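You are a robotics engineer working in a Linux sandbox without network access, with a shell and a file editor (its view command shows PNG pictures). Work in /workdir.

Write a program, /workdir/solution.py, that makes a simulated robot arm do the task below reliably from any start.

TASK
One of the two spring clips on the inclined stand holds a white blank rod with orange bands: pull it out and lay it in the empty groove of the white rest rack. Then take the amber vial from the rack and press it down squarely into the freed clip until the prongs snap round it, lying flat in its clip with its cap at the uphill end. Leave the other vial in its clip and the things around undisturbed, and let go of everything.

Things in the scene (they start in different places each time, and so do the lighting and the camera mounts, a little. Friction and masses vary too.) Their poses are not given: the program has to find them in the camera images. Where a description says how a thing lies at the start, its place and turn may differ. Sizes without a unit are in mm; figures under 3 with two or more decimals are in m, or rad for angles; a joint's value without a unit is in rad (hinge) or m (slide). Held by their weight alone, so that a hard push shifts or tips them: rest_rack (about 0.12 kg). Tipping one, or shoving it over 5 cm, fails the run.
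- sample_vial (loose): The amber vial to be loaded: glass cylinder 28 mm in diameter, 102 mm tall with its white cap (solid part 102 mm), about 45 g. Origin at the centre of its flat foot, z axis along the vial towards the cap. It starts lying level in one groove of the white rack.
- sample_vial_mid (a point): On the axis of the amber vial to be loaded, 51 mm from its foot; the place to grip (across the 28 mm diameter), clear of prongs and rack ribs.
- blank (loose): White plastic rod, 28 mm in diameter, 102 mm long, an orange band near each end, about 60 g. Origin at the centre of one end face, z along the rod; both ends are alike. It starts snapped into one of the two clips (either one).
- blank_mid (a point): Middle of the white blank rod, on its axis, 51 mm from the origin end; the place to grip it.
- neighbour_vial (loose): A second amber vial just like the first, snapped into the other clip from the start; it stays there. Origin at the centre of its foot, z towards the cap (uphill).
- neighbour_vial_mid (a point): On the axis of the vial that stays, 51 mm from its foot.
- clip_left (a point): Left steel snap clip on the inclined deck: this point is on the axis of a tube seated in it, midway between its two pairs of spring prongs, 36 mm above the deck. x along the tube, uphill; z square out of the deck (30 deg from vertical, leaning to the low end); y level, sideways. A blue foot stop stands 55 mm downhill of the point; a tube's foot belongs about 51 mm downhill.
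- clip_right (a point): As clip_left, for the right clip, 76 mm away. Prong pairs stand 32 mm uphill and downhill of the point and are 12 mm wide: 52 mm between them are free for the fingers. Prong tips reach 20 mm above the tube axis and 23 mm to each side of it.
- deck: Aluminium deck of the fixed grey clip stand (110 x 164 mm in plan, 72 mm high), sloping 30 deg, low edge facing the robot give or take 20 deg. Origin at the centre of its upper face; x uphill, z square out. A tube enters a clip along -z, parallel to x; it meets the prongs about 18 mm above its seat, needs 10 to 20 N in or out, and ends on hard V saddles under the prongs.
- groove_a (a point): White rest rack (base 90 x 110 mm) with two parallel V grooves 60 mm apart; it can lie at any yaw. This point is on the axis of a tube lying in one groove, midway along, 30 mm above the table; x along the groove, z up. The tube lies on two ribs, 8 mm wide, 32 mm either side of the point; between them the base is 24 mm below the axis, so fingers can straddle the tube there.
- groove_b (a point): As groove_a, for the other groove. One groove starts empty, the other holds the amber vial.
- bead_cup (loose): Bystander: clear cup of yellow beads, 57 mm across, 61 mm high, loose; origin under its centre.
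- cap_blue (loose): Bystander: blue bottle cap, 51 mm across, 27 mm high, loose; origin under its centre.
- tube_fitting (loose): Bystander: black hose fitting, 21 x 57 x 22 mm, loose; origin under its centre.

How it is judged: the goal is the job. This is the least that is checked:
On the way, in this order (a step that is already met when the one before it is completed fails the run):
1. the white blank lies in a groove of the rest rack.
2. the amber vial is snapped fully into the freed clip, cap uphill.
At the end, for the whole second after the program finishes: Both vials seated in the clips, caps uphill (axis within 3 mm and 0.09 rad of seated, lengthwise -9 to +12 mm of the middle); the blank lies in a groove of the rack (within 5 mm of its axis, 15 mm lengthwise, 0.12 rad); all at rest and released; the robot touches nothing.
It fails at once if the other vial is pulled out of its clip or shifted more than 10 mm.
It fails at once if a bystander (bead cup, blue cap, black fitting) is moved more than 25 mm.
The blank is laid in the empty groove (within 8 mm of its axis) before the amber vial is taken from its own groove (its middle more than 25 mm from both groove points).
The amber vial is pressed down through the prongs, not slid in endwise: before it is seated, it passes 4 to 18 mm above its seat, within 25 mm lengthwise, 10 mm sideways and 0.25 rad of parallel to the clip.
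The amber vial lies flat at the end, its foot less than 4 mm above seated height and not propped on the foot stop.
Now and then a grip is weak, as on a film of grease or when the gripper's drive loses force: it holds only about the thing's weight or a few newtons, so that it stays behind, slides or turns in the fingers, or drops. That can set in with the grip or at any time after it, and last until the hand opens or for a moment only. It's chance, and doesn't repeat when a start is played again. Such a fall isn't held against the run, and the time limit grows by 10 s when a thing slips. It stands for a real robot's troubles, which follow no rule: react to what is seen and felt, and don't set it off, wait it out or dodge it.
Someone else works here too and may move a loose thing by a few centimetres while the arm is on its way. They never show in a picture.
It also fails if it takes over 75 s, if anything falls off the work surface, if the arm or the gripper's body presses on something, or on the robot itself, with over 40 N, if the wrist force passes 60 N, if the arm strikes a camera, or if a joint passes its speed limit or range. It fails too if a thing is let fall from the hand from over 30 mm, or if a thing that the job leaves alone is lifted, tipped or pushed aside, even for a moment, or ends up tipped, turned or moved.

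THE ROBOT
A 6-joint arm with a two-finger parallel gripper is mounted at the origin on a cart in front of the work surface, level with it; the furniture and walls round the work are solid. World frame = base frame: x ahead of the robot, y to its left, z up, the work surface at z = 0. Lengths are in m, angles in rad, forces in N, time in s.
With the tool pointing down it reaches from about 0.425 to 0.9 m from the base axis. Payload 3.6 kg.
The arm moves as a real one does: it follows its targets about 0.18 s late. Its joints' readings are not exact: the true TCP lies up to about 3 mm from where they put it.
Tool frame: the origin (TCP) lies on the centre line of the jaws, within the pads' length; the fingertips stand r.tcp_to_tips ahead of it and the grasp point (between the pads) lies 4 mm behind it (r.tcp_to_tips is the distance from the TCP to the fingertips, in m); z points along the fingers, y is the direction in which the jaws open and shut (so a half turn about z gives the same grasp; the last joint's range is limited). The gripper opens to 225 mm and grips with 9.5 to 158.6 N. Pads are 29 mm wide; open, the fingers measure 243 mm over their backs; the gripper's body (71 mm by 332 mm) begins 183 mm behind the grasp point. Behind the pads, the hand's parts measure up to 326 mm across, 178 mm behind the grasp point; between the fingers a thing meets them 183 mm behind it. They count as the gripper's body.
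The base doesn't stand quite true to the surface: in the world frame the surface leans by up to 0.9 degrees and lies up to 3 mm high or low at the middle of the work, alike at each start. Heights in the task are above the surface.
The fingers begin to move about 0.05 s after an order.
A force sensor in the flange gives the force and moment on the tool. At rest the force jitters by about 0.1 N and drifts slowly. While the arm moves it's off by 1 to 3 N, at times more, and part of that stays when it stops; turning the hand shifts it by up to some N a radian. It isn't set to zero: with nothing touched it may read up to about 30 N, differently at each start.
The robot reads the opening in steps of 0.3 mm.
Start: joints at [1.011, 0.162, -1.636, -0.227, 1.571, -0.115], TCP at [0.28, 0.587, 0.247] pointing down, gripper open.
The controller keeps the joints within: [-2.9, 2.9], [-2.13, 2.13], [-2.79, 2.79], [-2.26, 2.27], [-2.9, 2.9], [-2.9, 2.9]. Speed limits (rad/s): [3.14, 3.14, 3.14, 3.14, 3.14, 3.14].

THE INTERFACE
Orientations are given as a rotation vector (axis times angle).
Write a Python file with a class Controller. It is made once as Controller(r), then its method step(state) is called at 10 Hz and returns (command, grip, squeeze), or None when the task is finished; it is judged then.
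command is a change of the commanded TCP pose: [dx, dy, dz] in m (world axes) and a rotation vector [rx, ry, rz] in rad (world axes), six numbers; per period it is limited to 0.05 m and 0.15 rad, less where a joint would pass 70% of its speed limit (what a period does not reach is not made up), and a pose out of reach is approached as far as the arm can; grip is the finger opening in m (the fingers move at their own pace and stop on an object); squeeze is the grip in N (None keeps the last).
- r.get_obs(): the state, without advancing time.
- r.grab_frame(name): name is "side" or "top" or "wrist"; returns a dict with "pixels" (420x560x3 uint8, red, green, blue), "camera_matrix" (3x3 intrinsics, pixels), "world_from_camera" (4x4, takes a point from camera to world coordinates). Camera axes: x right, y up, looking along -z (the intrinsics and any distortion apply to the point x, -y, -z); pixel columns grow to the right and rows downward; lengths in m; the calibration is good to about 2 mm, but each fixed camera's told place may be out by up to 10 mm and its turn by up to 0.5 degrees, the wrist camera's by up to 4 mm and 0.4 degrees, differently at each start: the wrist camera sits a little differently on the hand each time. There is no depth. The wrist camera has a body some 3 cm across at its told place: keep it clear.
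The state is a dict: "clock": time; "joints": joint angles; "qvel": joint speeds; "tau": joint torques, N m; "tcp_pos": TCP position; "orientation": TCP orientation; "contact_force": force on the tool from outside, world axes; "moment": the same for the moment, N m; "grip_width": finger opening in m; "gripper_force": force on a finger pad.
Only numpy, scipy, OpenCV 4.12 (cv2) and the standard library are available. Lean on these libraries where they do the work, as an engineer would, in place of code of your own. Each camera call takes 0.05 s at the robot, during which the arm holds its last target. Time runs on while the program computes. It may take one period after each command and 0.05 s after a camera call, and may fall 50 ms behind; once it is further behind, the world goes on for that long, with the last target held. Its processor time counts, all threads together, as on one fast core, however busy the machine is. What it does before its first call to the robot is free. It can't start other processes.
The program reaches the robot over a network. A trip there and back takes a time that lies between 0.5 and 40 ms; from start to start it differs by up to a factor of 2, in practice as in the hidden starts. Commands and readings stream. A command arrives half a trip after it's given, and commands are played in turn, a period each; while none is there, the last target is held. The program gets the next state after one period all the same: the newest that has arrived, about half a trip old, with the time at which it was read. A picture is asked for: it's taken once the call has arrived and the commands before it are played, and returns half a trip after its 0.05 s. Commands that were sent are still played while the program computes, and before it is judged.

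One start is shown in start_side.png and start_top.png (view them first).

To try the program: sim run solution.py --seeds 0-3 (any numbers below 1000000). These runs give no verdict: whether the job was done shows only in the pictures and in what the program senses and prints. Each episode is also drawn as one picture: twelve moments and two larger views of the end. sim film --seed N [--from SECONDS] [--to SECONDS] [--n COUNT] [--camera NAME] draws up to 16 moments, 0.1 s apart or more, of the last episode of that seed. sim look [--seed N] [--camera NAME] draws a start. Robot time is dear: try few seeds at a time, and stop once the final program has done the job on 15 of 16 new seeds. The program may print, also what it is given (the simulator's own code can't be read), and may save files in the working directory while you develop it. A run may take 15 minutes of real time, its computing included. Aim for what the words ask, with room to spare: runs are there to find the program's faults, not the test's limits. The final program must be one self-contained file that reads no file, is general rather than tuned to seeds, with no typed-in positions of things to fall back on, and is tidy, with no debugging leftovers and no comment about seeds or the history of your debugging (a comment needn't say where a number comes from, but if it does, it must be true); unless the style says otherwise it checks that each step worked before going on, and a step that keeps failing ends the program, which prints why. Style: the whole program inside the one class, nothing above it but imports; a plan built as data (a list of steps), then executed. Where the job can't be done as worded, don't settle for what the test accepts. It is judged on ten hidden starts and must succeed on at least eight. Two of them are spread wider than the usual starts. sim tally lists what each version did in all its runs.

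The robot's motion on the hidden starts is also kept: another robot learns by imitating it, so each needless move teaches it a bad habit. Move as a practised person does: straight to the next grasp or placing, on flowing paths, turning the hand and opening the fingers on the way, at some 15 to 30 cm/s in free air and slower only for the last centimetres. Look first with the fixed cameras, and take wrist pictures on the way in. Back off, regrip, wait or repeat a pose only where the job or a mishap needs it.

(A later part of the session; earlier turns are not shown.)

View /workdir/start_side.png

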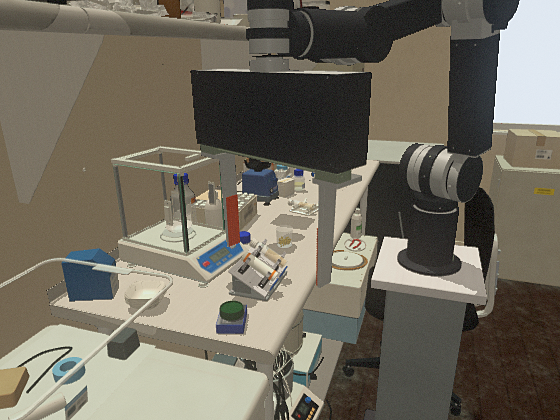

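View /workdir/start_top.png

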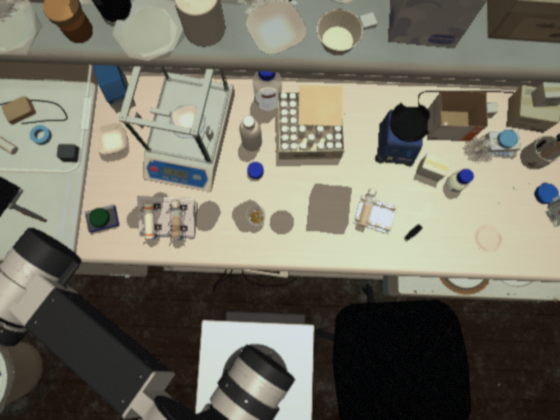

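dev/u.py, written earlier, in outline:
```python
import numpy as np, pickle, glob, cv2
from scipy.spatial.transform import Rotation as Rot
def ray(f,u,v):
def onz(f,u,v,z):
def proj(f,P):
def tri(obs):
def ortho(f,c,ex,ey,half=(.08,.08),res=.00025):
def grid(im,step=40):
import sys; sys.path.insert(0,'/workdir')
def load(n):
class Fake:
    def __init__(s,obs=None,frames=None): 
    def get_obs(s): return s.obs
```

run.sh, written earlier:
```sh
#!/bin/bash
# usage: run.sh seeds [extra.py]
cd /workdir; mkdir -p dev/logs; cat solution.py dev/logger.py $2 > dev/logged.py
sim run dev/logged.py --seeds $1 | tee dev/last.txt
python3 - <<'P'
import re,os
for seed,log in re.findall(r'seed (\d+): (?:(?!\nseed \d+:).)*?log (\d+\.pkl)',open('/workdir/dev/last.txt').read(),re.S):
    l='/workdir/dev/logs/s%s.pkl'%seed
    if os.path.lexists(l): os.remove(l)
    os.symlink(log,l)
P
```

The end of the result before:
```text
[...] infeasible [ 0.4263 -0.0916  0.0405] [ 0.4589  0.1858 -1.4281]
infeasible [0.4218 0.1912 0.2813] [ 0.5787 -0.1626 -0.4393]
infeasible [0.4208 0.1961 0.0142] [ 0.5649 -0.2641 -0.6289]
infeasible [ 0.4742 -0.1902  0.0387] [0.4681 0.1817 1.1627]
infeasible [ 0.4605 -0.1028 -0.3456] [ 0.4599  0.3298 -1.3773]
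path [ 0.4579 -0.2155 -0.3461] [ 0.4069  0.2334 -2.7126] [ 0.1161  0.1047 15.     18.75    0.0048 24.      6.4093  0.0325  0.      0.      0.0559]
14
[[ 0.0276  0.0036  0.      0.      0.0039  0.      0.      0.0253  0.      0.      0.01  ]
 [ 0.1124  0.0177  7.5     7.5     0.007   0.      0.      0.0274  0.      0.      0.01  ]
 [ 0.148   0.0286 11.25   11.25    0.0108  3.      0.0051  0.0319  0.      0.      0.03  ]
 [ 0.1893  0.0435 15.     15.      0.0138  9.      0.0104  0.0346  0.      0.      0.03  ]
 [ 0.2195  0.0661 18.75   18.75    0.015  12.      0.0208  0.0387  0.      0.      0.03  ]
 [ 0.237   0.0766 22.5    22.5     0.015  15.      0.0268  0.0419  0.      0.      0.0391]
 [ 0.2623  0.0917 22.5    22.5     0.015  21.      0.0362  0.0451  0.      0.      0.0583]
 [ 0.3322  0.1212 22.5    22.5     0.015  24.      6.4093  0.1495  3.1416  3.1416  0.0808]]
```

```bash
cd /workdir; time dev/run.sh 0; cat > dev/show.py <<'E'
from u import *
L=load(sys.argv[1]);a,b=(map(float,sys.argv[2:4]) if len(sys.argv)>2 else (0,99))
for e in L:
    s=e[3];st=s['state']
    if not a<=st['clock']<=b: continue
    if e[0]=='frame': print('   frame',e[1]);continue
    f=st['contact_force']-s['tare']
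    print('%5.2f %3dms'%(st['clock'],e[1]*1e3),(s['command'][:3]*1e3).round(1),(st['tcp_pos']*1e3).round(1),'yaw %.2f'%s['command'][3],'F',f.round(1),'up %.1f'%(f@s['up']),'w %.1f g %.0f'%(st['grip_width']*1e3,st['gripper_force']),s['held'])
E
cd dev; python3 show.py 0
```

```text
seed 0: ran (15.58 s, 0.14 s of it while the program computed)
  peaks (forces smoothed over 0.04 s; joint_speed as a share of its limit): {'wrist_N': 43.79, 'joint_speed': 0.58}
  printed:
    log 1799219576240.pkl
    Done: the blank lies in the rack and the vial is seated in the clip.
seed 0 drawn, picture: /workdir/pics/film_3_0.png
1 run
   frame wrist
   frame top
 0.00 571ms [279.6 586.5 246.1] [279.6 586.5 246.1] yaw 1.13 F [  6.8  13.2 -22.2] up -22.2 w 224.9 g 0 None
 0.36  46ms [280.  585.2 245.7] [279.5 586.5 246. ] yaw 1.12 F [  6.7  13.  -21.8] up -21.8 w 222.7 g 0 None
 0.46   0ms [282.  579.4 244.4] [279.5 586.5 246. ] yaw 1.09 F [  6.7  13.1 -21.7] up -21.7 w 211.4 g 0 None
 0.56   0ms [286.3 566.7 241.5] [279.5 586.5 246.1] yaw 1.03 F [  6.3  13.  -24.7] up -24.7 w 198.1 g 0 None
 0.66   0ms [293.  547.  236.8] [279.8 584.2 246.4] yaw 0.94 F [  5.7  15.9 -20.9] up -20.9 w 184.5 g 0 None
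 0.76   1ms [301.3 523.  230.9] [282.9 575.5 244.3] yaw 0.83 F [  4.5  14.1 -20.3] up -20.3 w 171.2 g 0 None
 0.86   0ms [309.9 497.6 224.3] [288.1 561.  241. ] yaw 0.71 F [  7.9  13.2 -21.4] up -21.4 w 157.6 g 0 None
 0.96   0ms [318.6 472.1 217.1] [295.2 541.3 236.4] yaw 0.59 F [  6.5  13.  -21.8] up -21.8 w 144.0 g 0 None
 1.06   0ms [327.3 446.7 209.3] [303.4 518.2 230.6] yaw 0.47 F [  8.6  14.6 -21.3] up -21.3 w 130.7 g 0 None
 1.16   1ms [336.  421.3 200.8] [312.  493.6 224.1] yaw 0.35 F [ 10.3  12.9 -21.3] up -21.3 w 117.2 g 0 None
   frame wrist
 1.26   5ms [344.7 395.9 191.6] [320.8 468.5 216.8] yaw 0.23 F [  9.5  12.  -21.2] up -21.2 w 103.6 g 0 None
 1.43 208ms [351.6 370.6 181.8] [332.7 432.8 205.2] yaw 0.11 F [ 11.1  11.1 -22.6] up -22.6 w 81.2 g 0 None
 1.52   0ms [356.8 345.4 171.5] [339.4 414.  198.8] yaw 0.01 F [ 10.9  12.5 -19.5] up -19.5 w 67.6 g 0 None
 1.62   1ms [363.3 321.4 161.3] [346.6 391.3 190.2] yaw -0.10 F [ 12.7  11.5 -18.4] up -18.4 w 54.0 g 0 None
 1.73   0ms [370.  301.8 152.9] [353.1 367.1 180.5] yaw -0.19 F [ 13.5   9.8 -20.7] up -20.7 w 45.4 g 0 None
 1.82   0ms [375.6 288.8 145.1] [359.5 343.  170.4] yaw -0.25 F [ 12.6   7.4 -20. ] up -22.4 w 44.0 g 0 None
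 1.93   1ms [382.  281.6 134.6] [365.8 321.2 160.9] yaw -0.28 F [ 14.6   6.1 -20.1] up -23.5 w 44.0 g 0 None
 2.02   0ms [390.1 278.  120.2] [371.9 304.1 153. ] yaw -0.29 F [ 12.9   4.3 -21.8] up -24.5 w 44.0 g 0 None
   frame wrist
 2.12   7ms [398.9 275.4 104.2] [378.9 293.2 146. ] yaw -0.29 F [ 11.2   4.8 -17.7] up -20.0 w 44.0 g 0 None
 2.29  23ms [407.5 272.   88.2] [388.8 283.5 129.3] yaw -0.29 F [0.3 0.8 1.1] up 0.9 w 44.0 g 0 None
 2.39   0ms [414.6 268.2  74.4] [395.8 280.4 118.7] yaw -0.29 F [-0.3 -0.1  0.4] up 0.5 w 44.0 g 0 None
 2.49   0ms [418.7 266.1  66.4] [404.2 276.7 104.9] yaw -0.29 F [-0.3  0.6 -0.6] up -0.3 w 44.0 g 0 None
 2.59   0ms [420.  265.7  64.2] [412.  272.7  90.9] yaw -0.29 F [ 0.4  0.  -0.9] up -1.0 w 44.0 g 0 None
 2.69   0ms [420.  265.7  64.2] [417.5 269.7  79.7] yaw -0.29 F [ 1.1 -0.  -1.8] up -2.1 w 44.0 g 0 None
 2.79   0ms [420.  265.7  64.2] [420.6 267.9  73.3] yaw -0.29 F [ 1.6  0.4 -1.3] up -1.9 w 44.0 g 0 None
 2.89   0ms [420.  265.7  64.2] [421.5 267.3  69.8] yaw -0.29 F [ 0.7 -0.1  0.1] up -0.3 w 41.8 g 0 None
 2.99   0ms [420.  265.7  64.2] [421.2 266.1  67.5] yaw -0.29 F [ -4.7 -21.6   8.1] up 6.2 w 30.5 g 10 None
 3.09   0ms [419.6 265.8  64.9] [420.7 264.8  66.4] yaw -0.29 F [-19.6 -13.9  22.3] up 26.8 w 27.1 g 60 blank
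 3.19   0ms [418.1 266.3  67.7] [420.7 264.8  66.3] yaw -0.29 F [-20.  -14.5  23.1] up 27.6 w 27.1 g 60 blank
 3.29   0ms [415.5 267.1  72.3] [420.7 264.8  66.3] yaw -0.29 F [-20.2 -14.3  23.2] up 27.7 w 27.1 g 60 blank
 3.39   0ms [412.5 268.   77.7] [420.  264.6  66.6] yaw -0.29 F [ 6.  -0.1 -5.5] up -7.7 w 27.1 g 60 blank
 3.49   4ms [408.8 269.1  84.4] [416.6 264.3  67.8] yaw -0.29 F [10.9  8.  -9.9] up -12.7 w 27.1 g 60 blank
 3.59   0ms [403.3 270.7  94.4] [413.  265.1  71.4] yaw -0.29 F [ 7.4  9.2 -7.1] up -8.4 w 27.1 g 60 blank
 3.69   0ms [395.9 272.9 107.7] [409.7 266.6  77.3] yaw -0.29 F [ 2.9  6.6 -0.5] up -0.9 w 27.1 g 60 blank
 3.79   0ms [387.8 275.3 122.3] [404.5 267.9  84.4] yaw -0.29 F [ 1.4 -0.5 -2.5] up -2.9 w 27.1 g 60 blank
 3.89   8ms [381.4 276.  135.1] [398.3 269.5  94.7] yaw -0.29 F [ 1.9  0.2 -3. ] up -3.5 w 27.1 g 60 blank
 3.99   0ms [379.6 271.5 143.2] [391.6 271.8 107.5] yaw -0.26 F [ 0.7  1.6 -0.6] up -0.7 w 27.1 g 60 blank
 4.09   0ms [383.4 259.5 147. ] [385.1 273.2 120.4] yaw -0.20 F [ 0.3  0.8 -0.3] up -0.3 w 27.1 g 60 blank
 4.19   0ms [391.  240.5 149.7] [380.8 271.7 131. ] yaw -0.11 F [ 1.2  0.1 -0.1] up -0.6 w 27.1 g 60 blank
 4.29   0ms [400.4 217.2 152.6] [380.6 264.7 138.3] yaw -0.00 F [-1.5  3.6 -0.4] up 0.9 w 27.1 g 60 blank
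 4.39   0ms [410.2 192.6 155. ] [385.2 250.7 142.9] yaw 0.11 F [-1.6  4.6 -1.2] up 0.4 w 27.1 g 60 blank
 4.49   0ms [420.1 167.9 156.6] [392.4 231.8 146.2] yaw 0.23 F [ 0.3  4.6 -2. ] up -1.3 w 27.1 g 60 blank
 4.59   0ms [430.  143.3 157.1] [401.3 209.6 148.9] yaw 0.34 F [ 1.3  3.4 -2.9] up -2.6 w 27.1 g 60 blank
 4.69   0ms [439.9 118.6 156.4] [410.9 185.9 151. ] yaw 0.46 F [-0.9  2.  -0.9] up -0.1 w 27.1 g 60 blank
 4.79   0ms [449.7  94.  154.4] [420.7 161.8 152.2] yaw 0.57 F [-0.5  4.3 -2.6] up -1.4 w 27.1 g 60 blank
 4.89   0ms [459.6  69.3 151.1] [430.5 137.5 152.9] yaw 0.69 F [ 0.1  4.9 -2.4] up -1.4 w 27.1 g 60 blank
 4.99   0ms [469.5  44.7 146.5] [439.9 112.9 153.1] yaw 0.80 F [ 1.2  6.2 -0.8] up -0.5 w 27.1 g 60 blank
   frame wrist
 5.09  19ms [479.4  20.  140.7] [448.2  88.3 149.8] yaw 0.92 F [-3.   6.9 -5.3] up -2.2 w 27.1 g 60 blank
 5.26  31ms [487.9  -3.6 133.9] [461.7  54.  145. ] yaw 1.03 F [-2.8  6.9 -2.8] up -0.1 w 27.1 g 60 blank
 5.36   0ms [495.1 -26.3 126.2] [469.1  35.9 141.3] yaw 1.16 F [-3.7  9.  -2.8] up 0.6 w 27.1 g 60 blank
 5.46   0ms [503.1 -48.6 118.3] [477.4  14.5 136. ] yaw 1.27 F [-5.1  8.  -3.1] up 0.9 w 27.1 g 60 blank
 5.56   0ms [510.7 -67.6 111.5] [485.2  -7.8 129.2] yaw 1.36 F [-4.4  8.5 -2.3] up 1.3 w 27.1 g 60 blank
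 5.66   0ms [516.  -80.  104.6] [493.  -29.9 122. ] yaw 1.41 F [-5.1  8.6 -4.1] up -3.1 w 27.1 g 60 blank
 5.76   0ms [519.7 -85.8  93.6] [500.5 -49.9 114.8] yaw 1.44 F [-5.7  5.6 -4.3] up -3.3 w 27.1 g 60 blank
   frame wrist
 5.86   7ms [522.7 -87.4  77.5] [507.  -65.7 107.7] yaw 1.45 F [-6.4  5.8 -4.2] up -3.1 w 27.1 g 60 blank
 6.02  34ms [530.  -90.1  68.3] [514.  -79.3  95.3] yaw 1.46 F [-1.8  1.5 -0.1] up 0.2 w 27.1 g 60 blank
   frame wrist
 6.12   7ms [547.9 -97.7  66.5] [521.2 -83.5  88.5] yaw 1.49 F [-1.2  2.   0.3] up 0.5 w 27.1 g 60 blank
 6.28  27ms [ 553.2 -101.6   66.3] [528.5 -88.2  74.6] yaw 1.50 F [0.1 0.5 0.5] up 0.5 w 27.1 g 60 blank
   frame wrist
 6.38   9ms [ 541.8 -101.6   67.6] [533.3 -91.9  67.4] yaw 1.48 F [-0.4 -0.  -3.7] up -3.6 w 27.1 g 60 blank
 6.53  22ms [ 526.6 -100.1   64.4] [546.7 -98.7  66.5] yaw 1.44 F [ 1.7 -1.3  0.2] up -0.1 w 27.1 g 60 blank
 6.63   0ms [ 523.1 -100.4   53.5] [ 546.9 -100.5   67.1] yaw 1.43 F [ 3.1 -1.   1.1] up 0.6 w 27.1 g 60 blank
 6.73   0ms [ 525.1 -101.    40.5] [539.  -99.6  65.3] yaw 1.42 F [-0.8 -0.6  2.5] up 2.6 w 27.1 g 60 blank
 6.83   0ms [ 526.7 -101.2   30.5] [531.6 -99.2  61.1] yaw 1.42 F [-1.4 -0.1  3.3] up 3.4 w 27.1 g 60 blank
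 6.93   0ms [ 527.4 -101.3   25.6] [529.6 -99.6  52.7] yaw 1.42 F [-0.7  0.4  1.9] up 2.0 w 27.1 g 60 blank
 7.03   0ms [ 527.6 -101.3   24.6] [529.5 -99.9  42.4] yaw 1.42 F [ 0.6 -0.9 -0. ] up -0.2 w 27.1 g 60 blank
 7.13   0ms [ 527.6 -101.3   24.6] [ 530.  -100.2   34.7] yaw 1.42 F [-0.2  0.6  0.6] up 0.7 w 27.1 g 60 blank
 7.23   0ms [ 527.6 -101.3   24.6] [ 529.7 -100.7   29.9] yaw 1.42 F [ 0.3  0.9 -0.4] up -0.4 w 27.1 g 60 None
 7.33   0ms [ 527.6 -101.3   24.6] [ 529.  -101.    27.5] yaw 1.42 F [-0.2  0.   0.8] up 0.8 w 29.4 g 0 None
 7.43   0ms [ 527.2 -101.3   26.9] [ 528.6 -101.1   26.4] yaw 1.42 F [0.1 0.3 1.1] up 1.1 w 40.2 g 0 None
 7.53   0ms [ 525.9 -101.1   35.2] [ 528.3 -101.2   25.9] yaw 1.42 F [0.3 0.3 1.5] up 1.5 w 43.5 g 0 None
 7.63   0ms [ 523.7 -100.9   49.6] [ 528.3 -101.3   26.2] yaw 1.42 F [1.4 0.1 0.1] up -0.1 w 44.0 g 0 None
 7.73   0ms [ 521.4 -100.6   63.9] [ 525.3 -100.7   29.1] yaw 1.42 F [ 0.5  1.  -0.9] up -0.9 w 44.0 g 0 None
   frame wrist
 7.83   3ms [ 520.1 -100.5   72.3] [520.7 -99.8  36.7] yaw 1.42 F [-0.5  0.8 -1. ] up -0.9 w 44.0 g 0 None
 7.99  66ms [512.6 -98.6  74.6] [518.  -99.2  53.8] yaw 1.43 F [-1.1 -0.6  1.1] up 1.3 w 44.0 g 0 None
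   frame wrist
 8.09   5ms [491.5 -93.1  72.2] [516.4 -99.   61.4] yaw 1.43 F [0.7 0.8 1.9] up 1.8 w 44.0 g 0 None
 8.25  32ms [471.2 -87.8  63.8] [511.  -99.8  69.7] yaw 1.44 F [ 0.3 -1.3 -1.4] up -1.5 w 44.0 g 0 None
 8.35   0ms [465.8 -86.3  49.4] [504.9 -97.7  74.3] yaw 1.43 F [ 1.9 -2.2  4.2] up 4.0 w 44.0 g 0 None
 8.45   1ms [467.4 -86.5  35.1] [488.1 -92.5  69.3] yaw 1.43 F [-1.7  0.9  5.5] up 5.7 w 44.0 g 0 None
 8.55   0ms [468.3 -86.6  26.7] [474.  -88.3  59. ] yaw 1.43 F [-2.1  1.3  0.6] up 0.8 w 44.0 g 0 None
 8.65   0ms [468.5 -86.6  24.4] [470.  -87.   47.6] yaw 1.43 F [-0.7 -1.  -1.5] up -1.4 w 44.0 g 0 None
 8.75   0ms [468.5 -86.6  24.4] [468.8 -86.6  37.1] yaw 1.43 F [ 0.9  1.  -1.2] up -1.3 w 44.0 g 0 None
 8.85   0ms [468.5 -86.6  24.4] [468.5 -86.5  30.7] yaw 1.43 F [-0.7  0.9 -1.7] up -1.6 w 44.0 g 0 None
 8.95   0ms [468.5 -86.6  24.4] [468.8 -86.5  27.9] yaw 1.43 F [-0.6 -0.1 -0.9] up -0.8 w 41.8 g 0 None
 9.05   0ms [468.5 -86.6  24.4] [468.9 -86.5  26.5] yaw 1.43 F [-0.2 -0.2 -0.5] up -0.5 w 30.5 g 0 None
 9.15   0ms [468.3 -86.6  26.6] [469.2 -86.7  26.1] yaw 1.43 F [-1.9  1.2  7. ] up 7.2 w 27.1 g 60 vial
 9.25   0ms [467.5 -86.5  34.6] [469.3 -86.8  26.1] yaw 1.43 F [-2.2  1.5  8.1] up 8.3 w 27.1 g 60 vial
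 9.35   0ms [466.  -86.3  48.4] [469.2 -86.7  26.3] yaw 1.43 F [3.1 0.3 0.1] up -0.2 w 27.1 g 60 vial
 9.45   0ms [464.4 -86.1  64.4] [464.8 -86.1  28. ] yaw 1.43 F [ 0.9  0.5 -1.5] up -1.5 w 27.1 g 60 vial
 9.55   1ms [462.7 -86.   80.4] [461.7 -85.7  35.8] yaw 1.43 F [ 0.1  0.5 -3.3] up -3.3 w 27.1 g 60 vial
 9.65   0ms [461.2 -85.8  94.2] [460.7 -85.6  48.8] yaw 1.43 F [ 1.  -0.7 -1.3] up -1.5 w 27.1 g 60 vial
 9.75  10ms [460.1 -84.3 102.7] [459.6 -85.4  63.6] yaw 1.42 F [-0.2 -0.2 -1. ] up -1.0 w 27.1 g 60 vial
 9.85   0ms [458.5 -78.3 107.1] [458.4 -85.3  78. ] yaw 1.40 F [-0.2  0.5  0.5] up 0.6 w 27.1 g 60 vial
 9.95   0ms [455.5 -65.3 111.9] [457.1 -84.5  89.5] yaw 1.33 F [-0.3  0.2 -0.4] up -0.3 w 27.1 g 60 vial
10.05   1ms [450.8 -45.2 119.1] [455.4 -81.4  97.4] yaw 1.24 F [ 0.5  0.2 -0.9] up -1.0 w 27.1 g 60 vial
10.15   0ms [445.1 -20.5 127.5] [452.9 -73.8 103.4] yaw 1.12 F [ 1.1 -0.6 -2.2] up -2.3 w 27.1 g 60 vial
10.25   0ms [439.1   5.5 135.6] [449.5 -59.1 109.6] yaw 1.00 F [-0.6 -0.7 -1.2] up -1.1 w 27.1 g 60 vial
10.35   1ms [433.1  31.5 142.6] [445.3 -38.8 116.9] yaw 0.88 F [ 2.3 -2.5 -2. ] up -2.2 w 27.1 g 60 vial
10.45   1ms [427.   57.6 148.3] [440.3 -15.1 124.7] yaw 0.75 F [ 2.3  1.1 -1.1] up -1.4 w 27.1 g 60 vial
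10.55   0ms [421.   83.6 152.7] [434.8  10.  132.1] yaw 0.63 F [ 4.8 -0.8  1.4] up 0.8 w 27.1 g 60 vial
10.65   0ms [415.  109.7 155.5] [429.1  35.6 138.5] yaw 0.51 F [ 5.6 -1.9  2.1] up 1.5 w 27.1 g 60 vial
10.75   0ms [408.9 135.7 156.8] [423.3  61.4 143.7] yaw 0.38 F [ 5.2 -3.2  3. ] up 2.4 w 27.1 g 60 vial
10.85   0ms [402.9 161.8 156.7] [417.5  87.2 147.6] yaw 0.26 F [ 5.1 -3.3  0.1] up -0.5 w 27.1 g 60 vial
10.95   0ms [396.9 187.8 155.4] [411.7 113.  150.1] yaw 0.14 F [ 8.7 -3.4  2. ] up 1.0 w 27.1 g 60 vial
11.05   0ms [390.9 213.9 153. ] [404.3 138.3 150.4] yaw 0.02 F [10.4 -2.   1.5] up 0.4 w 27.1 g 60 vial
11.15   0ms [385.2 238.5 149.9] [398.6 164.  151.7] yaw -0.10 F [ 6.4 -3.4  2. ] up 1.2 w 27.1 g 60 vial
11.25   0ms [380.5 258.6 147.1] [393.7 190.3 151.6] yaw -0.20 F [ 8.5 -3.3  3.7] up 2.7 w 27.1 g 60 vial
11.35   1ms [378.6 271.3 143.2] [388.6 216.3 150.4] yaw -0.26 F [ 7.4 -5.2  3.8] up -1.0 w 27.1 g 60 vial
11.45   0ms [381.2 276.1 135.1] [383.6 239.7 148.2] yaw -0.29 F [ 7.9 -5.8  1. ] up -3.8 w 27.1 g 60 vial
11.55   0ms [387.7 275.4 122.5] [380.7 258.2 145.9] yaw -0.29 F [ 7.3 -4.4  4.2] up -0.5 w 27.1 g 60 vial
   frame wrist
11.65   6ms [395.7 273.  108.2] [381.2 269.2 140.9] yaw -0.29 F [ 7.8 -5.5  6.2] up 0.9 w 27.1 g 60 vial
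11.81  35ms [402.5 271.   95.8] [385.7 274.8 127.6] yaw -0.29 F [ 0.1 -1.8 -0.3] up -0.6 w 27.1 g 60 vial
11.91   0ms [406.6 269.7  88.3] [390.5 275.4 118. ] yaw -0.29 F [ 0.8 -0.1 -0.2] up -0.6 w 27.1 g 60 vial
12.01   0ms [408.4 269.2  85.2] [396.8 273.8 106.5] yaw -0.29 F [ 0.5 -1.2 -3.3] up -3.3 w 27.1 g 60 vial
12.11   0ms [409.7 268.8  82.9] [402.1 271.7  96.8] yaw -0.29 F [ 1.2 -0.9 -2.8] up -3.2 w 27.1 g 60 vial
12.21   0ms [411.4 268.3  79.7] [405.6 270.3  90.6] yaw -0.29 F [ 0.6 -1.3 -1.9] up -2.2 w 27.1 g 60 vial
12.31   0ms [413.3 267.7  76.2] [407.8 270.1  86.6] yaw -0.29 F [ 0.4 -0.3 -1.7] up -1.7 w 27.1 g 60 vial
12.41   0ms [415.2 267.1  72.8] [409.9 269.4  83.2] yaw -0.29 F [-2.3 -1.5  0.2] up 1.1 w 27.1 g 60 vial
12.51   1ms [417.  266.6  69.6] [412.  268.3  79.7] yaw -0.29 F [-5.3 -2.8  5.3] up 6.8 w 27.1 g 60 vial
12.61   0ms [418.3 266.2  67.3] [414.  267.6  76.2] yaw -0.29 F [-4.5 -3.1  4.3] up 5.4 w 27.1 g 60 vial
12.71   0ms [418.9 266.   66.1] [415.7 266.8  72.7] yaw -0.29 F [-1.6 -4.3  0.1] up 0.3 w 27.1 g 60 vial
12.81   0ms [419.1 266.   65.8] [417.1 266.2  69.7] yaw -0.29 F [ 0.6 -3.6 -3.7] up -4.0 w 27.1 g 60 vial
12.91   0ms [419.3 265.9  65.5] [418.1 265.8  67.6] yaw -0.29 F [ 0.9 -4.8 -4.9] up -5.4 w 27.1 g 60 vial
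13.01   0ms [419.6 265.8  64.9] [418.7 265.7  66.6] yaw -0.29 F [-1.5 -6.5 -1.9] up -1.9 w 27.1 g 60 vial
13.11   0ms [420.  265.7  64.1] [419.1 265.5  66.1] yaw -0.29 F [-8.1 -9.1  5. ] up 7.0 w 27.1 g 60 vial
13.21   0ms [420.  265.7  64.1] [419.3 265.3  65.7] yaw -0.29 F [-21.2 -15.9  21.4] up 26.4 w 27.1 g 60 None
13.31   0ms [420.  265.7  64.1] [419.5 265.5  65.1] yaw -0.29 F [ 1.4 -1.6 -1.1] up -1.9 w 29.6 g 0 None
13.41   0ms [419.1 266.   65.8] [419.4 266.3  64.6] yaw -0.29 F [ 0.4 -0.6 -1.1] up -1.3 w 40.2 g 0 None
13.51   0ms [415.6 267.   72.1] [419.4 266.3  64.4] yaw -0.29 F [ 0.5 -0.2 -0.6] up -0.8 w 43.5 g 0 None
13.61   1ms [409.7 268.8  82.8] [419.4 266.2  64.6] yaw -0.29 F [ 1.2  0.5 -1.6] up -1.9 w 44.0 g 0 None
13.71   0ms [402.7 270.9  95.3] [415.9 264.6  66. ] yaw -0.29 F [ 1.  -1.1 -2.9] up -3.2 w 44.0 g 0 None
13.81   0ms [396.8 272.7 106.1] [410.7 265.3  72.3] yaw -0.29 F [ 0.2 -1.5 -2.5] up -2.5 w 44.0 g 0 None
13.91   0ms [393.3 273.7 112.4] [405.1 267.7  82.5] yaw -0.29 F [ 0.2 -1.4 -1.7] up -1.8 w 44.0 g 0 None
14.01   0ms [392.4 274.  114.1] [399.4 269.8  93.3] yaw -0.29 F [-0.  -0.6 -0.2] up -0.2 w 44.0 g 0 None
   frame wrist
14.11   4ms [392.4 274.  114.1] [394.8 271.2 101.8] yaw -0.29 F [ 0.1 -0.1  0.2] up 0.1 w 44.0 g 0 None
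14.28  28ms [392.4 274.  114.1] [391.8 272.3 109.4] yaw -0.29 F [ 0.3 -0.8 -1.4] up -1.5 w 44.0 g 0 None

real	1m54.199s
user	0m0.089s
sys	0m0.079s
```

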